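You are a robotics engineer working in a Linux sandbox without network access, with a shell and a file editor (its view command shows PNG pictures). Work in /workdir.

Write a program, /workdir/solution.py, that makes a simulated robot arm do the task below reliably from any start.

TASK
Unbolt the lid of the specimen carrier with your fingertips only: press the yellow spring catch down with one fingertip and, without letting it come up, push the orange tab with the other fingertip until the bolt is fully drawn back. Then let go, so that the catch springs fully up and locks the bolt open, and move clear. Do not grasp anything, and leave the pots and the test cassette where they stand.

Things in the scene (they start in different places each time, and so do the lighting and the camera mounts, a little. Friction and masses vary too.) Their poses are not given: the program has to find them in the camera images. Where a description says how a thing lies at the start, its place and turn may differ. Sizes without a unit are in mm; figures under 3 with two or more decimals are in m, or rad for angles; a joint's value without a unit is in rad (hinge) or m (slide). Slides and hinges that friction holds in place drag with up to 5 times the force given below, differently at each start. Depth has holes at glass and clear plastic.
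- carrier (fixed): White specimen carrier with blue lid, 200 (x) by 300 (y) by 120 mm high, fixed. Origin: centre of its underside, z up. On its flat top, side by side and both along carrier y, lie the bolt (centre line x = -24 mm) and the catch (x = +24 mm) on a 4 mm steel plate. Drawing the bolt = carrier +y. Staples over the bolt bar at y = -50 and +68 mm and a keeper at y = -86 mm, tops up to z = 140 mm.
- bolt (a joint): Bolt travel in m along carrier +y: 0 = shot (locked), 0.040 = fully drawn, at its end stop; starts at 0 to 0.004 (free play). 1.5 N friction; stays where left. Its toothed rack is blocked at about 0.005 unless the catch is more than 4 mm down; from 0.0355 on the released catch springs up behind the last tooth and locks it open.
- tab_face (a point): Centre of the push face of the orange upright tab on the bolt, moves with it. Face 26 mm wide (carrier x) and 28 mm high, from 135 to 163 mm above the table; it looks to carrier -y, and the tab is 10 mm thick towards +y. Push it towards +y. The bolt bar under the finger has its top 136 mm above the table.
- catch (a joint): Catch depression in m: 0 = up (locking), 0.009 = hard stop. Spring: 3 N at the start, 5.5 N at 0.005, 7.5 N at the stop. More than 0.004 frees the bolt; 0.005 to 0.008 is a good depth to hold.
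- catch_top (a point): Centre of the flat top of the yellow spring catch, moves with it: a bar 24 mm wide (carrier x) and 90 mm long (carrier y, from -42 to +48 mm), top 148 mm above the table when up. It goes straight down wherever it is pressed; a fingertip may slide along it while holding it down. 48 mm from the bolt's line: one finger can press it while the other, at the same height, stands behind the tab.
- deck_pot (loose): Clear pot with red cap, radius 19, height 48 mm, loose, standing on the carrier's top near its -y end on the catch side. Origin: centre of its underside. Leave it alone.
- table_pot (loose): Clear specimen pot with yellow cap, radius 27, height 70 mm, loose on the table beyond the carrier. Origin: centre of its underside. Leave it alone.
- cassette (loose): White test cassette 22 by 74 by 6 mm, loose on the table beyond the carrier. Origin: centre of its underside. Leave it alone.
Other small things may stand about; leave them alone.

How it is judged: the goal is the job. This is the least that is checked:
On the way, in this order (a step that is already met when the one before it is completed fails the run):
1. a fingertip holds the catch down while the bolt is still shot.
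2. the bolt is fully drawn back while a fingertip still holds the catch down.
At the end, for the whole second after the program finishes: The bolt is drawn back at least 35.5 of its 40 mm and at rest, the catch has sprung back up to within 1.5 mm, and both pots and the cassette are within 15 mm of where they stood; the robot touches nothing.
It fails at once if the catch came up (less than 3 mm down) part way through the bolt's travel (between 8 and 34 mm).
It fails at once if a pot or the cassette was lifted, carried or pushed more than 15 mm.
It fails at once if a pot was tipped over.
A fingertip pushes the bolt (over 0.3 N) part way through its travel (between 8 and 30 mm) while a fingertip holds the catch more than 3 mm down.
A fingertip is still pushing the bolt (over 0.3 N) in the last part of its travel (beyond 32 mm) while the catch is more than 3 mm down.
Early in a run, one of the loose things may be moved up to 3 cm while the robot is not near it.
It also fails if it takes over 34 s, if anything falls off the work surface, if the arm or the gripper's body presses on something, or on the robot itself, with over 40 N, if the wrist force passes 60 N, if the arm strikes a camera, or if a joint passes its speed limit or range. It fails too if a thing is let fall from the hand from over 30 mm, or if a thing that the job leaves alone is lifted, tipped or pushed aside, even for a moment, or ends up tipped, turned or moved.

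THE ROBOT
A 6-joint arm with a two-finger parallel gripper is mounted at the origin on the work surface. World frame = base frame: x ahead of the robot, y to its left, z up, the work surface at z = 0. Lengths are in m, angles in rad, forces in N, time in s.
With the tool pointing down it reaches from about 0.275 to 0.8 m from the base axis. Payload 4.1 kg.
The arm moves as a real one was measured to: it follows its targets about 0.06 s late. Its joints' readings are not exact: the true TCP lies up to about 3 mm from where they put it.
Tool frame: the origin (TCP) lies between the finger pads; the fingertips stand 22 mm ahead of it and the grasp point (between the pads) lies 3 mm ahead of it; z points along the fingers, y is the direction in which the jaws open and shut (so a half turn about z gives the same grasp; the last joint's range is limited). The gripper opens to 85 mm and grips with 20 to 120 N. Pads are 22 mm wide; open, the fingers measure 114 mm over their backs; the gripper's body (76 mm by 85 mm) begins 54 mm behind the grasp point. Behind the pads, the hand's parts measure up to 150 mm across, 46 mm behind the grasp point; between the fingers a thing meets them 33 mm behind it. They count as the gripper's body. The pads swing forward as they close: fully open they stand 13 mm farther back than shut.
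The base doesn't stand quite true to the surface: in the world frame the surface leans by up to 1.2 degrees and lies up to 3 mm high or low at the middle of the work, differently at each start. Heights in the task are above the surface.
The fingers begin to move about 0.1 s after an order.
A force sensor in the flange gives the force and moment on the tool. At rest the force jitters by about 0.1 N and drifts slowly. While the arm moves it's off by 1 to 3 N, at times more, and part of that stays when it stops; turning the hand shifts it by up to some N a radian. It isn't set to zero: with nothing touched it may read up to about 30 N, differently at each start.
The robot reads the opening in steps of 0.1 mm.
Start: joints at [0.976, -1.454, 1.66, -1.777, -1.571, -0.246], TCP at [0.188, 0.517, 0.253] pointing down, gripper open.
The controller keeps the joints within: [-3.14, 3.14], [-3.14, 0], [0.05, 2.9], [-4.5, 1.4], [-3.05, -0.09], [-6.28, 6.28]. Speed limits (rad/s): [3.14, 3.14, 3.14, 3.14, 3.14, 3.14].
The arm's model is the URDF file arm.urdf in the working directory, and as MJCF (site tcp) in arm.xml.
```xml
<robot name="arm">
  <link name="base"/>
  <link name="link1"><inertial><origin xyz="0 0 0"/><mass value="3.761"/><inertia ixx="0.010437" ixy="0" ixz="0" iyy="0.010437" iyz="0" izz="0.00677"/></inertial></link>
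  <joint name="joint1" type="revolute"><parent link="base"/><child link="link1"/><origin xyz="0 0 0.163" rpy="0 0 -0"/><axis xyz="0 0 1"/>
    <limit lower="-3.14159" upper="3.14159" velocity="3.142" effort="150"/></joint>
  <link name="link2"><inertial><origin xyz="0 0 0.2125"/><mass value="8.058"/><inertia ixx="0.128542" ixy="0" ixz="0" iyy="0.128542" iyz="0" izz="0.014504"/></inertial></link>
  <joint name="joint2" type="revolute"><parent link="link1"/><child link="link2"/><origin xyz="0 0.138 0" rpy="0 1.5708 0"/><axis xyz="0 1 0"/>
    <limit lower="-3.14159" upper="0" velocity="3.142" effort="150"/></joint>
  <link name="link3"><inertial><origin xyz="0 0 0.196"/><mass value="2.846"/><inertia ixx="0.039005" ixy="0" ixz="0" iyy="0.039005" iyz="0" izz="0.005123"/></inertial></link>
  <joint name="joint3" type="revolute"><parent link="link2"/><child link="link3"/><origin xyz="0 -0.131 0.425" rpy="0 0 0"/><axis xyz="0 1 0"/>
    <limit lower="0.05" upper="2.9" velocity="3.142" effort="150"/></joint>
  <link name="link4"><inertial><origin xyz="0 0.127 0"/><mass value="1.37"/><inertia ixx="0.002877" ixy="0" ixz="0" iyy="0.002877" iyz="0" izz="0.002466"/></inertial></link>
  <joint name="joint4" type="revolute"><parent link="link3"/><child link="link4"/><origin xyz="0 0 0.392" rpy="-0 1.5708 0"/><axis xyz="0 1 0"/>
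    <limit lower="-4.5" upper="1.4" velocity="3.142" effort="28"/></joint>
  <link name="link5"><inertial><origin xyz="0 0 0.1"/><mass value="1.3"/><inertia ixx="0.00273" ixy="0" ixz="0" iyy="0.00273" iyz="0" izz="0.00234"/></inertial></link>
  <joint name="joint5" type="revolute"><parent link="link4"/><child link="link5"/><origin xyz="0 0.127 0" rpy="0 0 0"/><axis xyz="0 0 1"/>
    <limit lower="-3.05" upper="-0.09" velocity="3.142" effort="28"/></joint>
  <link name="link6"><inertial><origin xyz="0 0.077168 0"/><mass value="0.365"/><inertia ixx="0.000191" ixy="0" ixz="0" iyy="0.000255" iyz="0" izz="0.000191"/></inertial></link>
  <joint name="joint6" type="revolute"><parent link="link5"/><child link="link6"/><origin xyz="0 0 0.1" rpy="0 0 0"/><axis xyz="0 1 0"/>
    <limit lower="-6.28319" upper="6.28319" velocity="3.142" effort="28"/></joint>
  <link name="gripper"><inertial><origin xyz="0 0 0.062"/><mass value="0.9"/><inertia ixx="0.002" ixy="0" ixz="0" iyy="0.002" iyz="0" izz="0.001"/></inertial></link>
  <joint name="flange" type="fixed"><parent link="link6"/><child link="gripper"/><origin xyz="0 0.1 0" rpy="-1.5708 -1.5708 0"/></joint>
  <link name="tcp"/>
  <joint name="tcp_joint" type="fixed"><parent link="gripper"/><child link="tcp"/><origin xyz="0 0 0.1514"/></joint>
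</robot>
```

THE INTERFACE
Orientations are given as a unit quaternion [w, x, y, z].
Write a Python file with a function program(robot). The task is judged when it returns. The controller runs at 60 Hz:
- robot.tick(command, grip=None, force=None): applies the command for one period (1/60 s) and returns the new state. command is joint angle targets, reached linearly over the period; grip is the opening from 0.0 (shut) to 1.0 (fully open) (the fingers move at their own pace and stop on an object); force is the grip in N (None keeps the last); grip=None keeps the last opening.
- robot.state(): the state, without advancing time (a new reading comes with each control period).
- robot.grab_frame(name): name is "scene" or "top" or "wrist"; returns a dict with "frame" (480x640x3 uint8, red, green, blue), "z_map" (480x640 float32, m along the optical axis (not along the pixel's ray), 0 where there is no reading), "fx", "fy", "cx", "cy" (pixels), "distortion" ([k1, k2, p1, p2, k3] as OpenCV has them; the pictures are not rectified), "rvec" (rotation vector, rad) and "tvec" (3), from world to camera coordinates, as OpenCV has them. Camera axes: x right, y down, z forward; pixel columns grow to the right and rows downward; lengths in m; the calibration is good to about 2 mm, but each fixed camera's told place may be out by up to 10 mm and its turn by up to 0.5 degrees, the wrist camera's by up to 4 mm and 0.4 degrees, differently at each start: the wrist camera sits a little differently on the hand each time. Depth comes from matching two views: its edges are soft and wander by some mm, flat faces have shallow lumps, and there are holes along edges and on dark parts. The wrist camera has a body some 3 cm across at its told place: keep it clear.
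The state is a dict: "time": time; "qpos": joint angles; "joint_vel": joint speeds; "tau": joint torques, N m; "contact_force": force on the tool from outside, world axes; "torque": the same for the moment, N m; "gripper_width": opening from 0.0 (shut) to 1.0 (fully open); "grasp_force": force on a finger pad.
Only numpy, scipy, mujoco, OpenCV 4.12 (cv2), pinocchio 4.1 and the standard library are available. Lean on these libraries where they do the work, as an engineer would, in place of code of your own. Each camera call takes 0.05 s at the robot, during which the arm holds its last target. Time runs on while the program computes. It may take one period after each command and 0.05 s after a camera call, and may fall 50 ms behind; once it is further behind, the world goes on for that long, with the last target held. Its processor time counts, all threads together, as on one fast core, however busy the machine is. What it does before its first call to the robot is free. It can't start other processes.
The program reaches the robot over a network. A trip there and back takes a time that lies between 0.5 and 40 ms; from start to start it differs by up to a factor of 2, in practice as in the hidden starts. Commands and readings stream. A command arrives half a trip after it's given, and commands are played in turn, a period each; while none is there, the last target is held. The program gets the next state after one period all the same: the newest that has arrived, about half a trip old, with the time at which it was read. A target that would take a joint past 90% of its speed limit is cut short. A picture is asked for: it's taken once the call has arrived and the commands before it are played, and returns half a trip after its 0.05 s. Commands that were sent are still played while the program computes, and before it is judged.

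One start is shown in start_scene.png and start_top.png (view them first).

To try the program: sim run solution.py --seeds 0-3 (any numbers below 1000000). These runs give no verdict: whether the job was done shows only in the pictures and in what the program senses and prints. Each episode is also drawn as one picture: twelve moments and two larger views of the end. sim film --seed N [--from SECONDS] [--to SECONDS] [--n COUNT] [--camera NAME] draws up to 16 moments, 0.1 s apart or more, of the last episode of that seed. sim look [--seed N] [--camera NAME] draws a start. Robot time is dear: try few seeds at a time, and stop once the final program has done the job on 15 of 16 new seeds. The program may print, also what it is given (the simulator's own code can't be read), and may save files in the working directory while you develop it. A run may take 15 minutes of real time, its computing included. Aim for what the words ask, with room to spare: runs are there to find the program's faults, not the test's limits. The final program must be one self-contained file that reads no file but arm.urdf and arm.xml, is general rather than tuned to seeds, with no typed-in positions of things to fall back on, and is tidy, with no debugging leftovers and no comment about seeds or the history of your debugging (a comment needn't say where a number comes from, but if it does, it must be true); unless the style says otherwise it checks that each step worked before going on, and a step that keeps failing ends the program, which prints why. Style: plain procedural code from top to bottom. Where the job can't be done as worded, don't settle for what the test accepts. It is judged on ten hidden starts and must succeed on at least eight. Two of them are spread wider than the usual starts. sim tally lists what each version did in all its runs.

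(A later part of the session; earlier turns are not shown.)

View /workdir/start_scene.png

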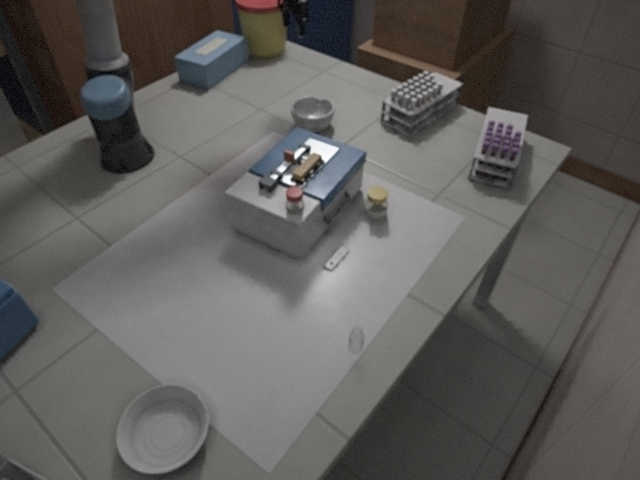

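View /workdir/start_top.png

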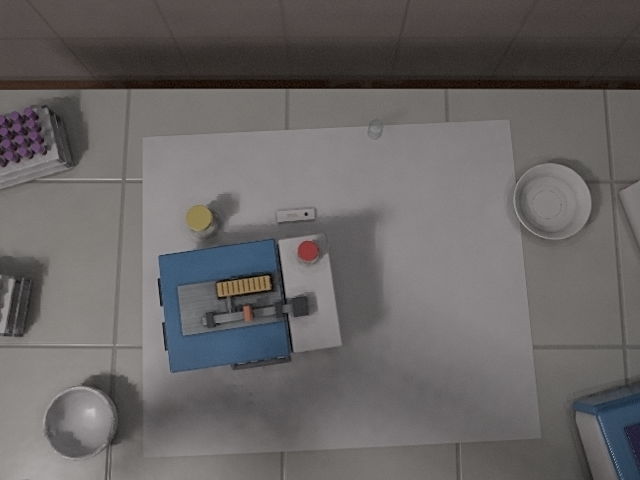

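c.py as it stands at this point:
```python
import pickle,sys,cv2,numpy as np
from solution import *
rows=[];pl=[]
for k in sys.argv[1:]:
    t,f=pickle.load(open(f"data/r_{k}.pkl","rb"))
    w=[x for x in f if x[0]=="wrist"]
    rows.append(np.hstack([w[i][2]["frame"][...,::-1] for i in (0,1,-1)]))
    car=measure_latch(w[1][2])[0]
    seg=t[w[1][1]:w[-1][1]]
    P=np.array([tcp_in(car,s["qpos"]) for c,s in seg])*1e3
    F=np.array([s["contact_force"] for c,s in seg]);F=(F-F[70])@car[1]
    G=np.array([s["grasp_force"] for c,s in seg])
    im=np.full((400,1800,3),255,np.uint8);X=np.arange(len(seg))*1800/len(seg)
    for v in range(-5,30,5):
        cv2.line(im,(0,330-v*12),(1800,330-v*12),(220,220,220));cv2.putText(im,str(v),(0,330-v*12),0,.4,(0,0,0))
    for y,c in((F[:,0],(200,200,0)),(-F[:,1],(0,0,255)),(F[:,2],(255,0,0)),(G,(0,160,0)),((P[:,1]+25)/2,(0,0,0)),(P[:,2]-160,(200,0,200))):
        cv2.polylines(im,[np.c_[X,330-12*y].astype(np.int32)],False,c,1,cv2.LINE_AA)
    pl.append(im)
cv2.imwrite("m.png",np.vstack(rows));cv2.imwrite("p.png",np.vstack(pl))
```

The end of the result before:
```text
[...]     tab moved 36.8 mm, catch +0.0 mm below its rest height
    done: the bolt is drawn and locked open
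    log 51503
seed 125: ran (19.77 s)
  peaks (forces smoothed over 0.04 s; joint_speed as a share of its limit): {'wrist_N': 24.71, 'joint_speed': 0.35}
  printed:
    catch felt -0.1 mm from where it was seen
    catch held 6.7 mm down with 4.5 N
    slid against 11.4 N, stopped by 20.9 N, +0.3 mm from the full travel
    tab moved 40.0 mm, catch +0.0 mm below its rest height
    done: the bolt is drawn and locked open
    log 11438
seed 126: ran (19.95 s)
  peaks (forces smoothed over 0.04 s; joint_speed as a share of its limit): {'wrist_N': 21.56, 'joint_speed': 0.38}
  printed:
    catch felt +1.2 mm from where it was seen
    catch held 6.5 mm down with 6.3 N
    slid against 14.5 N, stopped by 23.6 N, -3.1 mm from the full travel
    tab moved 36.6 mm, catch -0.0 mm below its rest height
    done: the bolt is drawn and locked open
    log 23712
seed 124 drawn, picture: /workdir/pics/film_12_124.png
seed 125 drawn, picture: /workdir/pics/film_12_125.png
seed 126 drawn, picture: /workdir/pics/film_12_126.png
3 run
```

```bash
cd /workdir; python c.py 51503 11438 23712
```

View /workdir/p.png

```bash
cd /workdir; sim film --seed 126 --from 8 --to 19 --n 12 --camera wrist; cat solution.py
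```

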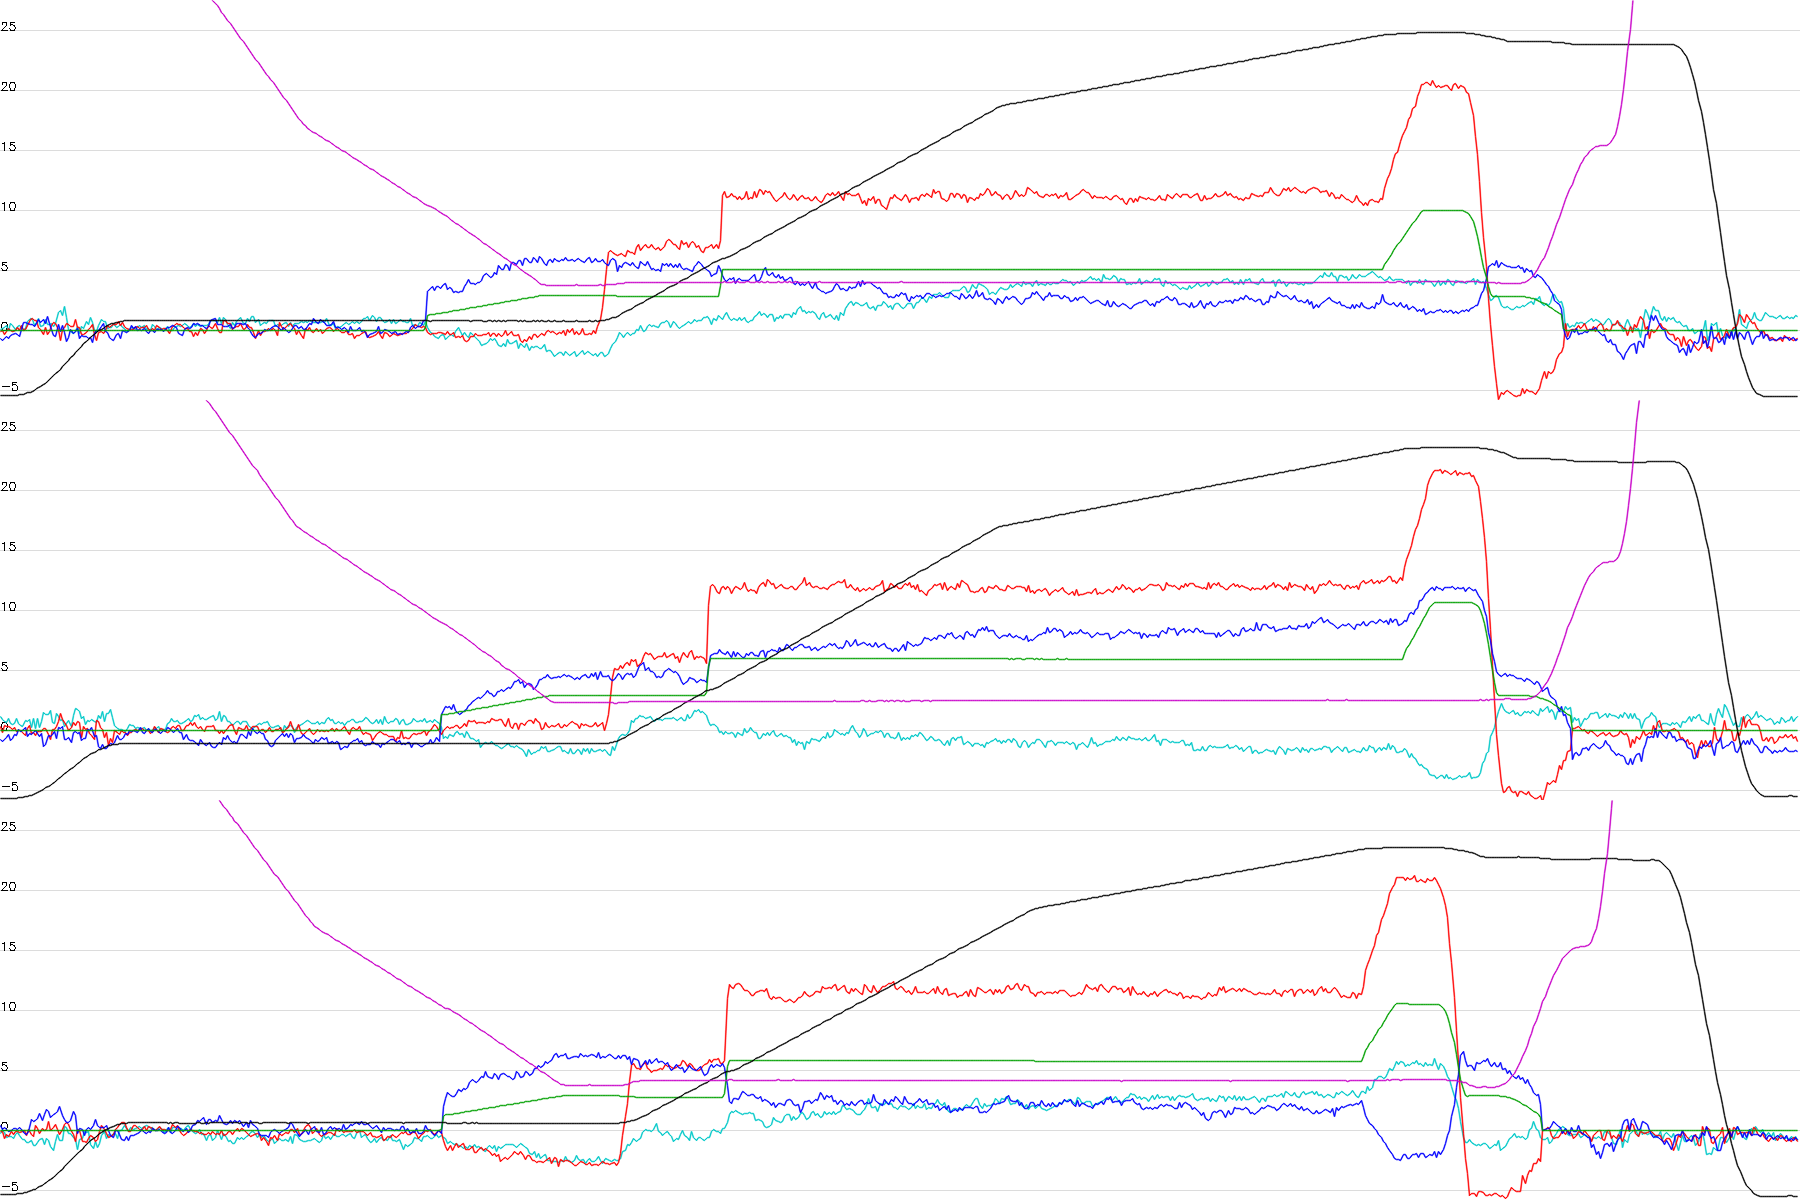

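```text
picture: /workdir/pics/part_0_126.png
"""Unbolt the specimen carrier: one fingertip holds the catch down while the other pushes the tab.

The top camera finds the latch, the wrist camera measures it, and touch finds the top of the
catch and the bolt's end stop. Lengths are in m. A carrier pose is (origin, axes) in the world.
"""
import cv2
import mujoco
import numpy as np
from scipy.optimize import least_squares
from scipy.spatial.transform import Rotation

DT = 1 / 60

# The carrier, in its own frame.
LID_Z = 0.120
CATCH_TOP = np.array([0.024, 0.003, 0.148])
CATCH_WIDTH, CATCH_LENGTH = 0.024, 0.090
BOLT_X = -0.024
TAB_TOP_Z, TAB_WIDTH = 0.163, 0.026
BOLT_TRAVEL, BOLT_PLAY = 0.040, 0.004

# OpenCV hue ranges. WARM covers both the catch and the tab, which are told apart by shape.
WARM, BLUE = (0, 40), (92, 120)

# The hand points down with its jaws across the carrier and its camera on the +y side.
HAND_IN_CARRIER = np.array([[0.0, 1, 0], [1, 0, 0], [0, 0, -1]])
OPENING = 0.041 / 0.085  # puts the fingertips' centres about 48 mm apart
TIP_AHEAD = 0.021        # from the TCP to the fingertips at that opening
PAD_HALF_WIDTH = 0.011

LOOK_FROM = np.array([0.0, -0.036, 0.250])  # TCP in the carrier's frame
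SIGHT_ERROR = 0.0015  # allowed between two wrist pictures from the same place
TAB_GAP = 0.009       # between finger and tab on the way down
SEARCH = 0.008        # touch looks this far to either side of where the camera puts a surface
HOLD_DEPTH = 0.007    # of the catch
TOUCH_FORCE = 0.6     # on the pad, N
STOP_FORCE = 8.0      # rise above the sliding drag that marks the end stop, N
JAM_FORCE = 26.0      # more drag than the catch and a free bolt can give, N
LAST_START = 20.5     # an attempt begun later than this would run out of time, s

MODEL = mujoco.MjModel.from_xml_path("arm.xml")
DATA = mujoco.MjData(MODEL)


# ---------------------------------------------------------------- motion

def forward(q):
    """TCP position and rotation for joint angles q."""
    DATA.qpos[:] = q
    mujoco.mj_kinematics(MODEL, DATA)
    return DATA.site("tcp").xpos.copy(), DATA.site("tcp").xmat.reshape(3, 3).copy()


def inverse(carrier, point, q):
    """Joint angles near q that put the TCP at a point of the carrier's frame."""
    origin, axes = carrier
    position, rotation = origin + axes @ point, axes @ HAND_IN_CARRIER
    jacobian = np.zeros((6, 6))
    for _ in range(100):
        p, r = forward(q)
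        error = np.r_[position - p, Rotation.from_matrix(rotation @ r.T).as_rotvec()]
        if np.abs(error).max() < 1e-6:
            return q
        mujoco.mj_comPos(MODEL, DATA)
        mujoco.mj_jacSite(MODEL, DATA, jacobian[:3], jacobian[3:], MODEL.site("tcp").id)
        step = np.linalg.lstsq(jacobian, error, rcond=1e-4)[0]
        q = np.clip(q + step * min(1, 0.2 / np.abs(step).max()), *MODEL.jnt_range.T)
    raise RuntimeError("the latch is out of reach")


def tcp_in(carrier, q):
    """The TCP's position in the carrier's frame."""
    origin, axes = carrier
    return (forward(q)[0] - origin) @ axes


def ease(seconds):
    """Minimum-jerk progress from 0 to 1, one value per period."""
    s = np.linspace(0, 1, round(seconds / DT) + 1)[1:]
    return s**3 * (10 - 15 * s + 6 * s**2)


def rest(robot, q, seconds=0.3):
    """Hold still; return the mean wrist force and pad force of the last periods."""
    states = [robot.tick(q) for _ in range(round(seconds / DT))][-8:]
    return (np.mean([s["contact_force"] for s in states], axis=0),
            np.mean([s["grasp_force"] for s in states]))


def move_joints(robot, q, goal):
    """Move through free space, setting the fingers on the way, and settle."""
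    for s in ease(0.6 + 1.3 * np.abs(goal - q).max()):
        robot.tick(q + s * (goal - q), grip=OPENING)
    rest(robot, goal)
    return goal


def move_straight(robot, q, carrier, goal, seconds):
    """Move the TCP in a line to a point of the carrier's frame."""
    start = tcp_in(carrier, q)
    for s in ease(seconds):
        q = inverse(carrier, start + s * (goal - start), q)
        robot.tick(q)
    return q


def creep(robot, q, carrier, goal, speed, felt):
    """Move in a line until felt(state). Return the joint target and the states, with whether it was felt."""
    start = tcp_in(carrier, q)
    steps = int(np.linalg.norm(goal - start) / (speed * DT)) + 1
    states = []
    for point in np.linspace(start, goal, steps + 1)[1:]:
        q = inverse(carrier, point, q)
        states.append(robot.tick(q))
        if felt(states[-1]):
            return q, states, True
    return q, states, False


# ---------------------------------------------------------------- vision

def camera_pose(shot):
    """The camera's position, and the rotation from world to camera."""
    rotation = cv2.Rodrigues(np.asarray(shot["rvec"], float))[0]
    return -rotation.T @ np.ravel(shot["tvec"]), rotation


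def blobs(shot, hues, least_pixels):
    """Patches of a colour, largest first, each as (its pixels' world rays, its points with depth)."""
    hsv = cv2.cvtColor(cv2.GaussianBlur(shot["frame"], (3, 3), 0), cv2.COLOR_RGB2HSV)
    mask = cv2.inRange(hsv, (hues[0], 50, 35), (hues[1], 255, 255))
    mask = cv2.morphologyEx(mask, cv2.MORPH_CLOSE, np.ones((5, 5), np.uint8))
    mask = cv2.morphologyEx(mask, cv2.MORPH_OPEN, np.ones((3, 3), np.uint8))
    _, labels, stats, _ = cv2.connectedComponentsWithStats(mask)
    matrix = np.array([[shot["fx"], 0, shot["cx"]], [0, shot["fy"], shot["cy"]], [0, 0, 1]])
    eye, rotation = camera_pose(shot)
    areas = stats[1:, cv2.CC_STAT_AREA]
    found = []
    for index in np.argsort(-areas)[:np.count_nonzero(areas >= least_pixels)]:
        v, u = np.nonzero(labels == index + 1)
        flat = cv2.undistortPoints(np.c_[u, v].astype(float), matrix, np.asarray(shot["distortion"], float))
        rays = np.c_[flat.reshape(-1, 2), np.ones(len(u))] @ rotation
        depth = shot["z_map"][v, u]
        if np.count_nonzero(depth) >= least_pixels / 2:
            found.append((rays, (eye + rays * depth[:, None])[depth > 0]))
    return found


def long_axis(points):
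    """Main direction of a set of points."""
    return np.linalg.eigh(np.cov(points.T))[1][:, -1]


def span(values):
    """Lowest and highest value, without strays."""
    return np.percentile(values, [0.5, 99.5])


def find_latch(shot):
    """Look for a yellow bar with an orange tab beside it, at the latch's height.

    Return the carrier's rough pose and the blobs of the catch and the tab, or None.
    """
    warm = blobs(shot, WARM, 30)
    for catch in warm:
        centre = np.median(catch[1], axis=0)
        top = catch[1][np.abs(catch[1][:, 2] - centre[2]) < 0.012]
        if abs(centre[2] - CATCH_TOP[2]) > 0.035 or len(top) < 40:
            continue
        along = np.r_[long_axis(top[:, :2]), 0]
        across = np.cross(along, [0, 0, 1])
        if abs(np.ptp(span(top @ along)) - CATCH_LENGTH) > 0.020 or np.ptp(span(top @ across)) > 2 * CATCH_WIDTH:
            continue
        for tab in warm:
            offset = centre - np.median(tab[1], axis=0)
            beside = abs(abs(offset @ across) - (CATCH_TOP[0] - BOLT_X)) < 0.015
            if beside and abs(offset @ along) < 0.060 and abs(offset[2]) < 0.025:
                sign = np.sign(offset @ across)
                axes = np.column_stack([sign * across, sign * along, [0, 0, 1]])
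                return (centre - axes @ CATCH_TOP, axes), catch, tab
    return None


def outline_at(shot, carrier, rays, height):
    """Carrier (x, y) where rays cross the plane at a height of the carrier's frame."""
    origin, axes = carrier
    eye, rays = (camera_pose(shot)[0] - origin) @ axes, rays @ axes
    return (eye + rays * ((height - eye[2]) / rays[:, 2:]))[:, :2]


def measure_latch(shot):
    """From a wrist picture: the carrier's pose, the y of the tab's face and the catch's height, or None.

    The lid's depth gives height and lean; the sharper colour outlines give the rest.
    """
    found = find_latch(shot)
    patches = blobs(shot, BLUE, 1000)
    if found is None or not patches:
        return None
    (origin, axes), catch, tab = found

    lid = (np.vstack([points[::20] for _, points in patches]) - origin) @ axes
    lid = lid[(np.abs(lid - [0, 0.040, LID_Z]) < [0.090, 0.095, 0.012]).all(axis=1)]
    if len(lid) < 200:
        return None
    design = np.c_[lid[:, :2], np.ones(len(lid))]
    slope_x, slope_y, height = least_squares(lambda c: design @ c - lid[:, 2], [0, 0, LID_Z],
                                             loss="soft_l1", f_scale=0.001).x
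    origin = origin + axes[:, 2] * (height - LID_Z)
    axes = axes @ Rotation.from_rotvec([slope_y, -slope_x, 0]).as_matrix()

    bar = outline_at(shot, (origin, axes), catch[0], CATCH_TOP[2])
    along = long_axis(bar)
    axes = axes @ Rotation.from_rotvec([0, 0, -np.arctan(along[0] / along[1])]).as_matrix()

    # Seen from the bolt's side and from +y, the +x and -y outlines are edges of the top faces.
    bar = outline_at(shot, (origin, axes), catch[0], CATCH_TOP[2])
    top = outline_at(shot, (origin, axes), tab[0], TAB_TOP_Z)
    if abs(np.ptp(span(bar[:, 1])) - CATCH_LENGTH) > 0.006 or abs(np.ptp(span(top[:, 0])) - TAB_WIDTH) > 0.006:
        return None
    shift = [span(bar[:, 0])[1] - CATCH_WIDTH / 2, span(bar[:, 1])[0] + CATCH_LENGTH / 2] - CATCH_TOP[:2]
    origin = origin + axes[:, :2] @ shift
    tab_y = span(top[:, 1])[0] - shift[1]
    catch_z = np.median((catch[1] - origin) @ axes[:, 2])
    return (origin, axes), tab_y, catch_z


# ---------------------------------------------------------------- steps

def locate(robot):
    """The carrier's rough pose, from the top camera."""
    for _ in range(4):
        found = find_latch(robot.grab_frame("top"))
        if found is not None:
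            return found[0]
    raise RuntimeError("the top camera does not show the catch and the tab")


def inspect(robot, q, carrier):
    """Measure the latch from above, trying other viewpoints if it is hidden or in glare."""
    for nudge in ([0, 0, 0], [0, -0.015, 0.020], [0.010, -0.025, 0.040]):
        q = move_joints(robot, q, inverse(carrier, LOOK_FROM + nudge, q))
        latch = measure_latch(robot.grab_frame("wrist"))
        if latch is not None:
            return (q, *latch)
    raise RuntimeError("the wrist camera does not show the whole catch and tab")


def press_catch(robot, q, carrier, tab_y):
    """Come down behind the tab, feel the catch and hold it down. Return the joint target and the fault, if any."""
    touch = np.array([0, tab_y - PAD_HALF_WIDTH - TAB_GAP, CATCH_TOP[2] + TIP_AHEAD])
    q = move_straight(robot, q, carrier, touch + [0, 0, TAB_TOP_Z - CATCH_TOP[2] + SEARCH], 1.0)
    free_wrist, free_pad = rest(robot, q)

    def touching(state):
        return (state["grasp_force"] - free_pad > TOUCH_FORCE
                or np.linalg.norm(state["contact_force"] - free_wrist) > 8)

    q, _, early = creep(robot, q, carrier, touch + [0, 0, SEARCH], 0.015, touching)
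    if early:
        return q, "a finger met something above the catch"
    q, states, felt = creep(robot, q, carrier, touch - [0, 0, SEARCH], 0.007, touching)
    if not felt:
        return q, "no finger met the catch"
    contact = tcp_in(carrier, states[-1]["qpos"])
    print(f"catch felt {1000 * (contact[2] - touch[2]):+.1f} mm from where it was seen")

    q, _, jammed = creep(robot, q, carrier, np.r_[touch[:2], contact[2] - HOLD_DEPTH], 0.008,
                         lambda state: np.linalg.norm(state["contact_force"] - free_wrist) > 15)
    wrist, pad = rest(robot, q)
    load = (wrist - free_wrist) @ carrier[1][:, 2]
    depth = contact[2] - tcp_in(carrier, robot.state()["qpos"])[2]
    print(f"catch held {1000 * depth:.1f} mm down with {load:.1f} N")
    if jammed or depth < 0.005 or pad - free_pad < 2 * TOUCH_FORCE:
        return q, "the catch did not give as a spring does"
    return q, None


def push_tab(robot, q, carrier, travel):
    """Slide along the held catch until the bolt meets its end stop. Return the joint target and the fault, if any."""
    along = carrier[1][:, 1]
    start = tcp_in(carrier, q)
    end = start + [0, TAB_GAP + travel, 0]
    slow_from = start + [0, max(TAB_GAP + travel - SEARCH - BOLT_PLAY, 0.004), 0]
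    still = rest(robot, q, 0.15)[0]

    def drag(state):
        return (still - state["contact_force"]) @ along

    q, states, jammed = creep(robot, q, carrier, slow_from, 0.012, lambda state: drag(state) > JAM_FORCE)
    if jammed:
        return q, "the bolt jammed before its end stop"
    sliding = np.median([drag(state) for state in states[-30:]])
    q, states, stopped = creep(robot, q, carrier, end + [0, SEARCH, 0], 0.004,
                               lambda state: drag(state) > sliding + STOP_FORCE)
    if not stopped:
        return q, "the bolt's end stop was not felt"
    pushed = (still - rest(robot, q)[0]) @ along
    miss = tcp_in(carrier, states[-1]["qpos"])[1] - end[1]
    print(f"slid against {sliding:.1f} N, stopped by {pushed:.1f} N, {1000 * miss:+.1f} mm from the full travel")
    return q, None


def let_go(robot, q, carrier):
    """Ease off the tab, let the catch rise and lift the fingers above the tab."""
    q = move_straight(robot, q, carrier, tcp_in(carrier, q) - [0, 0.004, 0], 0.4)
    q = move_straight(robot, q, carrier, tcp_in(carrier, q) + [0, 0, 0.012], 0.7)
    return move_straight(robot, q, carrier, tcp_in(carrier, q) + [0, 0, 0.035], 0.5)


def unbolt(robot):
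    """The whole job. Raises RuntimeError with the reason if it cannot be done."""
    q = np.array(robot.state()["qpos"])
    carrier = locate(robot)
    q, carrier, _, _ = inspect(robot, q, carrier)  # only to centre the next view
    q, carrier, shot_y, up_z = inspect(robot, q, carrier)
    drawn = 0.0

    while True:
        q, fault = press_catch(robot, q, carrier, shot_y + drawn)
        if fault is None:
            q, fault = push_tab(robot, q, carrier, BOLT_TRAVEL - drawn)
        q = let_go(robot, q, carrier)

        q, carrier, tab_y, catch_z = inspect(robot, q, carrier)
        drawn, sunk = tab_y - shot_y, up_z - catch_z
        print(f"tab moved {1000 * drawn:.1f} mm, catch {1000 * sunk:+.1f} mm below its rest height")
        if fault is None and drawn < BOLT_TRAVEL - BOLT_PLAY - SIGHT_ERROR:
            fault = "the bolt is not fully drawn"
        if fault is None and sunk > SIGHT_ERROR:
            fault = "the catch has not sprung back up"
        if fault is None:
            return
        if robot.state()["time"] > LAST_START:
            raise RuntimeError(fault)
        print(f"trying again: {fault}")


def program(robot):
    try:
        unbolt(robot)
        print("done: the bolt is drawn and locked open")
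    except RuntimeError as error:
        print(f"gave up: {error}")
```

View /workdir/pics/part_0_126.png

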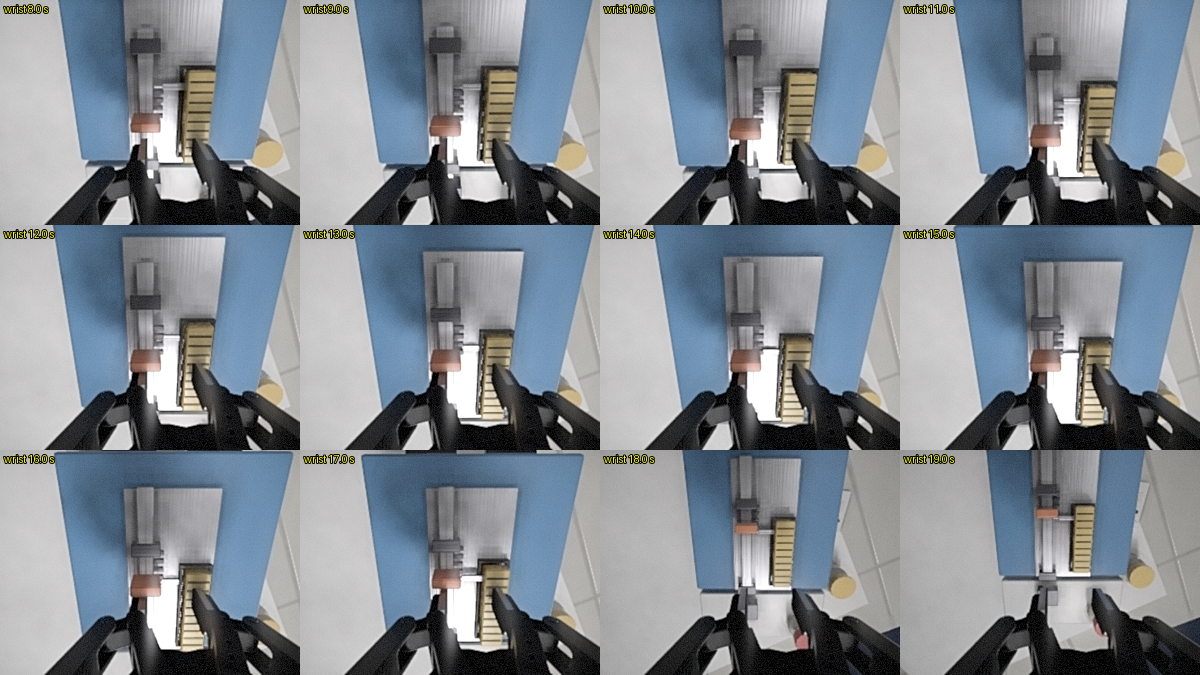

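```bash
cd /workdir; sim run solution.py --seeds 5000-5007
```

```text
seed 5000: ran (18.79 s)
  peaks (forces smoothed over 0.04 s; joint_speed as a share of its limit): {'wrist_N': 24.03, 'joint_speed': 0.34}
  printed:
    catch felt +4.2 mm from where it was seen
    catch held 6.7 mm down with 4.6 N
    slid against 11.4 N, stopped by 20.9 N, +0.1 mm from the full travel
    tab moved 38.7 mm, catch -0.0 mm below its rest height
    done: the bolt is drawn and locked open
seed 5001: ran (19.19 s)
  peaks (forces smoothed over 0.04 s; joint_speed as a share of its limit): {'wrist_N': 20.89, 'joint_speed': 0.34}
  printed:
    catch felt +2.0 mm from where it was seen
    catch held 6.7 mm down with 5.6 N
    slid against 9.0 N, stopped by 18.6 N, +0.2 mm from the full travel
    tab moved 38.7 mm, catch +0.1 mm below its rest height
    done: the bolt is drawn and locked open
seed 5002: ran (18.37 s)
  peaks (forces smoothed over 0.04 s; joint_speed as a share of its limit): {'wrist_N': 19.83, 'joint_speed': 0.34}
  printed:
    catch felt +3.0 mm from where it was seen
    catch held 6.6 mm down with 6.0 N
    slid against 6.3 N, stopped by 15.4 N, -1.7 mm from the full travel
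    tab moved 38.5 mm, catch +0.0 mm below its rest height
    done: the bolt is drawn and locked open
seed 5003: ran (20.06 s)
  peaks (forces smoothed over 0.04 s; joint_speed as a share of its limit): {'wrist_N': 24.89, 'joint_speed': 0.35}
  printed:
    catch felt +0.5 mm from where it was seen
    catch held 6.7 mm down with 6.6 N
    slid against 11.5 N, stopped by 21.7 N, +1.6 mm from the full travel
    tab moved 39.2 mm, catch +0.1 mm below its rest height
    done: the bolt is drawn and locked open
seed 5004: ran (20.42 s)
  peaks (forces smoothed over 0.04 s; joint_speed as a share of its limit): {'wrist_N': 23.3, 'joint_speed': 0.37}
  printed:
    catch felt -1.4 mm from where it was seen
    catch held 6.7 mm down with 5.9 N
    slid against 15.3 N, stopped by 24.7 N, +0.1 mm from the full travel
    tab moved 38.7 mm, catch +0.0 mm below its rest height
    done: the bolt is drawn and locked open
seed 5005: ran (19.16 s)
  peaks (forces smoothed over 0.04 s; joint_speed as a share of its limit): {'wrist_N': 20.83, 'joint_speed': 0.38}
  printed:
    catch felt -0.3 mm from where it was seen
    catch held 6.6 mm down with 6.4 N
    slid against 13.0 N, stopped by 22.6 N, -6.0 mm from the full travel
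    tab moved 35.9 mm, catch -0.0 mm below its rest height
    done: the bolt is drawn and locked open
seed 5006: ran (19.61 s)
  peaks (forces smoothed over 0.04 s; joint_speed as a share of its limit): {'wrist_N': 17.38, 'joint_speed': 0.35}
  printed:
    catch felt +0.1 mm from where it was seen
    catch held 6.6 mm down with 6.5 N
    slid against 8.8 N, stopped by 17.6 N, -0.4 mm from the full travel
    tab moved 36.4 mm, catch +0.0 mm below its rest height
    done: the bolt is drawn and locked open
seed 5007: ran (20.53 s)
  peaks (forces smoothed over 0.04 s; joint_speed as a share of its limit): {'wrist_N': 19.2, 'joint_speed': 0.38}
  printed:
    catch felt +0.8 mm from where it was seen
    catch held 6.4 mm down with 6.2 N
    slid against 11.4 N, stopped by 20.9 N, -0.9 mm from the full travel
    tab moved 38.8 mm, catch -0.0 mm below its rest height
    done: the bolt is drawn and locked open
seed 5000 drawn, picture: /workdir/pics/film_20_5000.png
seed 5001 drawn, picture: /workdir/pics/film_20_5001.png
seed 5002 drawn, picture: /workdir/pics/film_20_5002.png
seed 5003 drawn, picture: /workdir/pics/film_20_5003.png
seed 5004 drawn, picture: /workdir/pics/film_20_5004.png
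seed 5005 drawn, picture: /workdir/pics/film_20_5005.png
seed 5006 drawn, picture: /workdir/pics/film_20_5006.png
seed 5007 drawn, picture: /workdir/pics/film_20_5007.png
8 run
```

```bash
cd /workdir; sim run solution.py --seeds 5008-5015 | grep -v drawn,; python - <<'E'
import cv2,glob,numpy as np
ims=[cv2.resize(cv2.imread(sorted(glob.glob(f"pics/film_*_{s}.png"))[-1])[675:],(666,250),interpolation=cv2.INTER_AREA) for s in range(5000,5016)]
ims+= [ims[0]*0]*2
cv2.imwrite("m.png",np.vstack([np.hstack(ims[i:i+3]) for i in range(0,18,3)]))
E
sim tally
```

View /workdir/m.png

```text
seed 5008: ran (19.37 s)
  peaks (forces smoothed over 0.04 s; joint_speed as a share of its limit): {'wrist_N': 20.57, 'joint_speed': 0.36}
  printed:
    catch felt -0.8 mm from where it was seen
    catch held 6.6 mm down with 6.4 N
    slid against 12.4 N, stopped by 21.8 N, -3.5 mm from the full travel
    tab moved 37.2 mm, catch -0.0 mm below its rest height
    done: the bolt is drawn and locked open
seed 5009: ran (18.67 s)
  peaks (forces smoothed over 0.04 s; joint_speed as a share of its limit): {'wrist_N': 26.44, 'joint_speed': 0.33}
  printed:
    catch felt -0.6 mm from where it was seen
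    catch held 6.6 mm down with 6.3 N
    slid against 13.6 N, stopped by 23.1 N, -3.0 mm from the full travel
    tab moved 38.3 mm, catch -0.0 mm below its rest height
    done: the bolt is drawn and locked open
seed 5010: ran (20.48 s)
  peaks (forces smoothed over 0.04 s; joint_speed as a share of its limit): {'wrist_N': 26.32, 'joint_speed': 0.35}
  printed:
    catch felt -1.1 mm from where it was seen
    catch held 6.5 mm down with 5.7 N
    slid against 12.9 N, stopped by 22.4 N, +2.4 mm from the full travel
    tab moved 38.6 mm, catch +0.0 mm below its rest height
    done: the bolt is drawn and locked open
seed 5011: ran (18.86 s)
  peaks (forces smoothed over 0.04 s; joint_speed as a share of its limit): {'wrist_N': 20.24, 'joint_speed': 0.35}
  printed:
    catch felt -1.0 mm from where it was seen
    catch held 6.7 mm down with 5.6 N
    slid against 9.5 N, stopped by 19.0 N, -3.5 mm from the full travel
    tab moved 36.5 mm, catch +0.0 mm below its rest height
    done: the bolt is drawn and locked open
seed 5012: ran (19.65 s)
  peaks (forces smoothed over 0.04 s; joint_speed as a share of its limit): {'wrist_N': 17.51, 'joint_speed': 0.36}
  printed:
    catch felt +2.2 mm from where it was seen
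    catch held 6.6 mm down with 6.6 N
    slid against 9.6 N, stopped by 18.4 N, +0.0 mm from the full travel
    tab moved 38.3 mm, catch +0.0 mm below its rest height
    done: the bolt is drawn and locked open
seed 5013: ran (19.35 s)
  peaks (forces smoothed over 0.04 s; joint_speed as a share of its limit): {'wrist_N': 22.37, 'joint_speed': 0.34}
  printed:
    catch felt -0.6 mm from where it was seen
    catch held 6.6 mm down with 5.6 N
    slid against 11.0 N, stopped by 19.6 N, -0.7 mm from the full travel
    tab moved 36.5 mm, catch +0.0 mm below its rest height
    done: the bolt is drawn and locked open
seed 5014: ran (19.77 s)
  peaks (forces smoothed over 0.04 s; joint_speed as a share of its limit): {'wrist_N': 18.95, 'joint_speed': 0.36}
  printed:
    catch felt -0.9 mm from where it was seen
    catch held 6.5 mm down with 5.3 N
    slid against 9.7 N, stopped by 19.2 N, -1.2 mm from the full travel
    tab moved 39.8 mm, catch -0.0 mm below its rest height
    done: the bolt is drawn and locked open
seed 5015: ran (19.95 s)
  peaks (forces smoothed over 0.04 s; joint_speed as a share of its limit): {'wrist_N': 21.65, 'joint_speed': 0.36}
  printed:
    catch felt -3.2 mm from where it was seen
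    catch held 6.5 mm down with 5.6 N
    slid against 13.6 N, stopped by 22.2 N, -2.8 mm from the full travel
    tab moved 38.0 mm, catch -0.0 mm below its rest height
    done: the bolt is drawn and locked open
8 run
version 1, grab.py: 4 runs, on seeds 1-4; peak wrist force 0 N, highest fall 0 mm, largest shift of a thing to be left alone 0 mm
version 2, dev.py: 2 runs, on seeds 1-2; peak wrist force 20 N, highest fall 0 mm, largest shift of a thing to be left alone 0 mm
version 3, dev.py: 3 runs, on seeds 1-3; peak wrist force 18 N, highest fall 0 mm, largest shift of a thing to be left alone 0 mm
version 4, dev.py: 3 runs, on seeds 124-126; peak wrist force 25 N, highest fall 0 mm, largest shift of a thing to be left alone 0 mm
version 5, solution.py as it stands: 16 runs, on seeds 5000-5015; peak wrist force 26 N, highest fall 0 mm, largest shift of a thing to be left alone 0 mm
```

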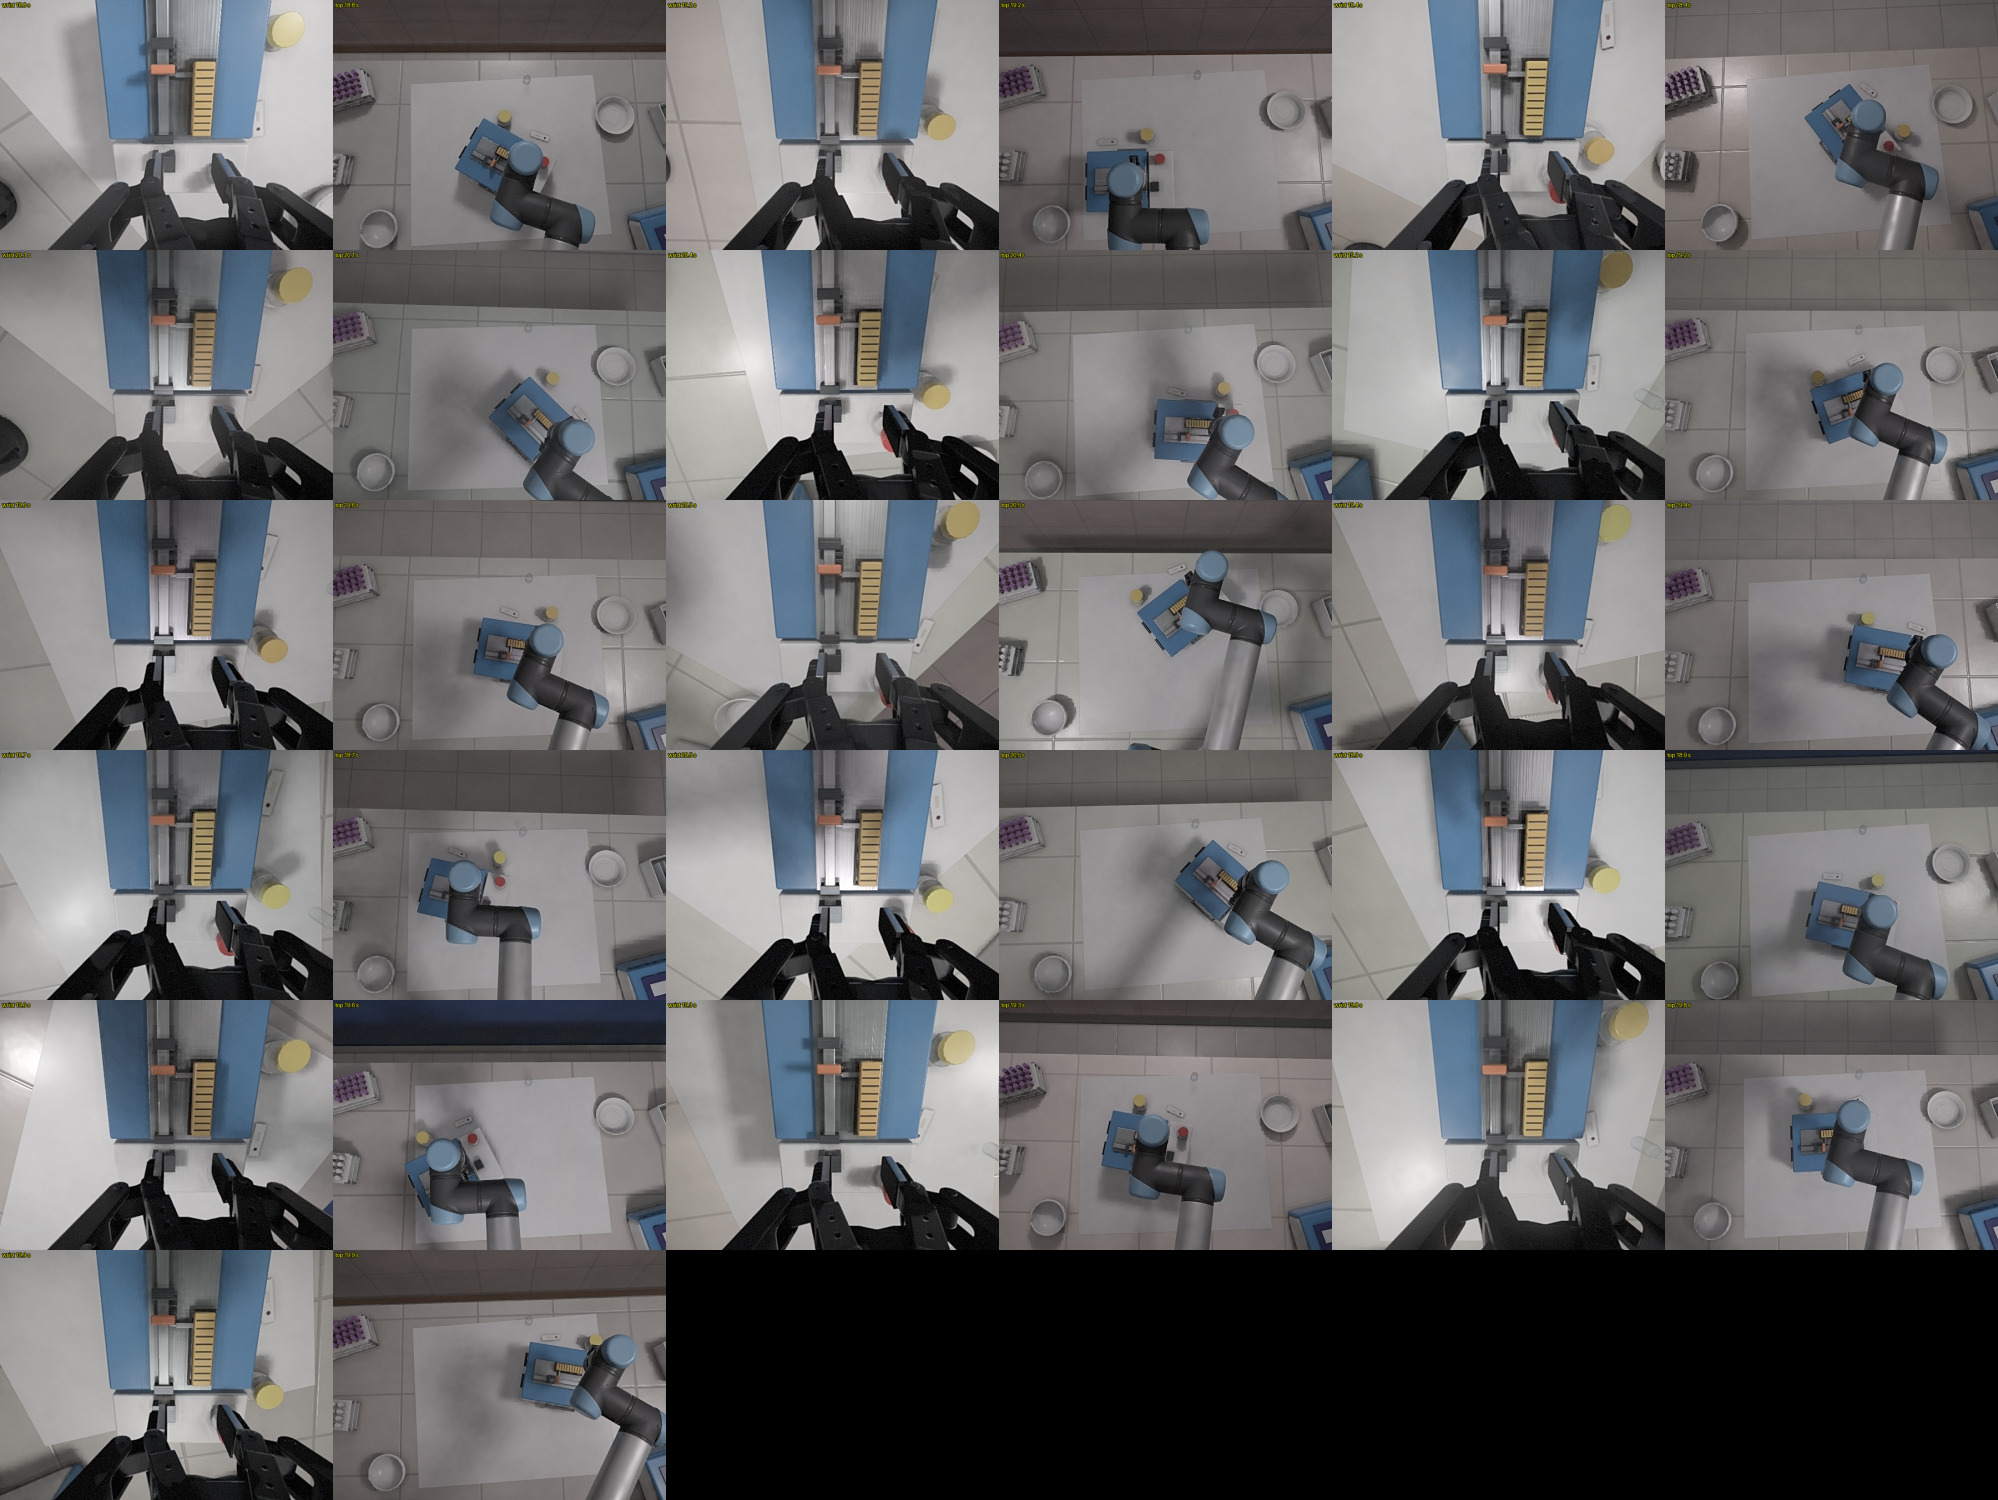

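```bash
cd /workdir; rm -rf a.py b.py c.py d.py e.py dev.py grab.py logtail.py looks.txt m.png p.png data __pycache__; ls
```

```text
arm.urdf
arm.xml
pics
solution.py
start_scene.png
start_top.png
```

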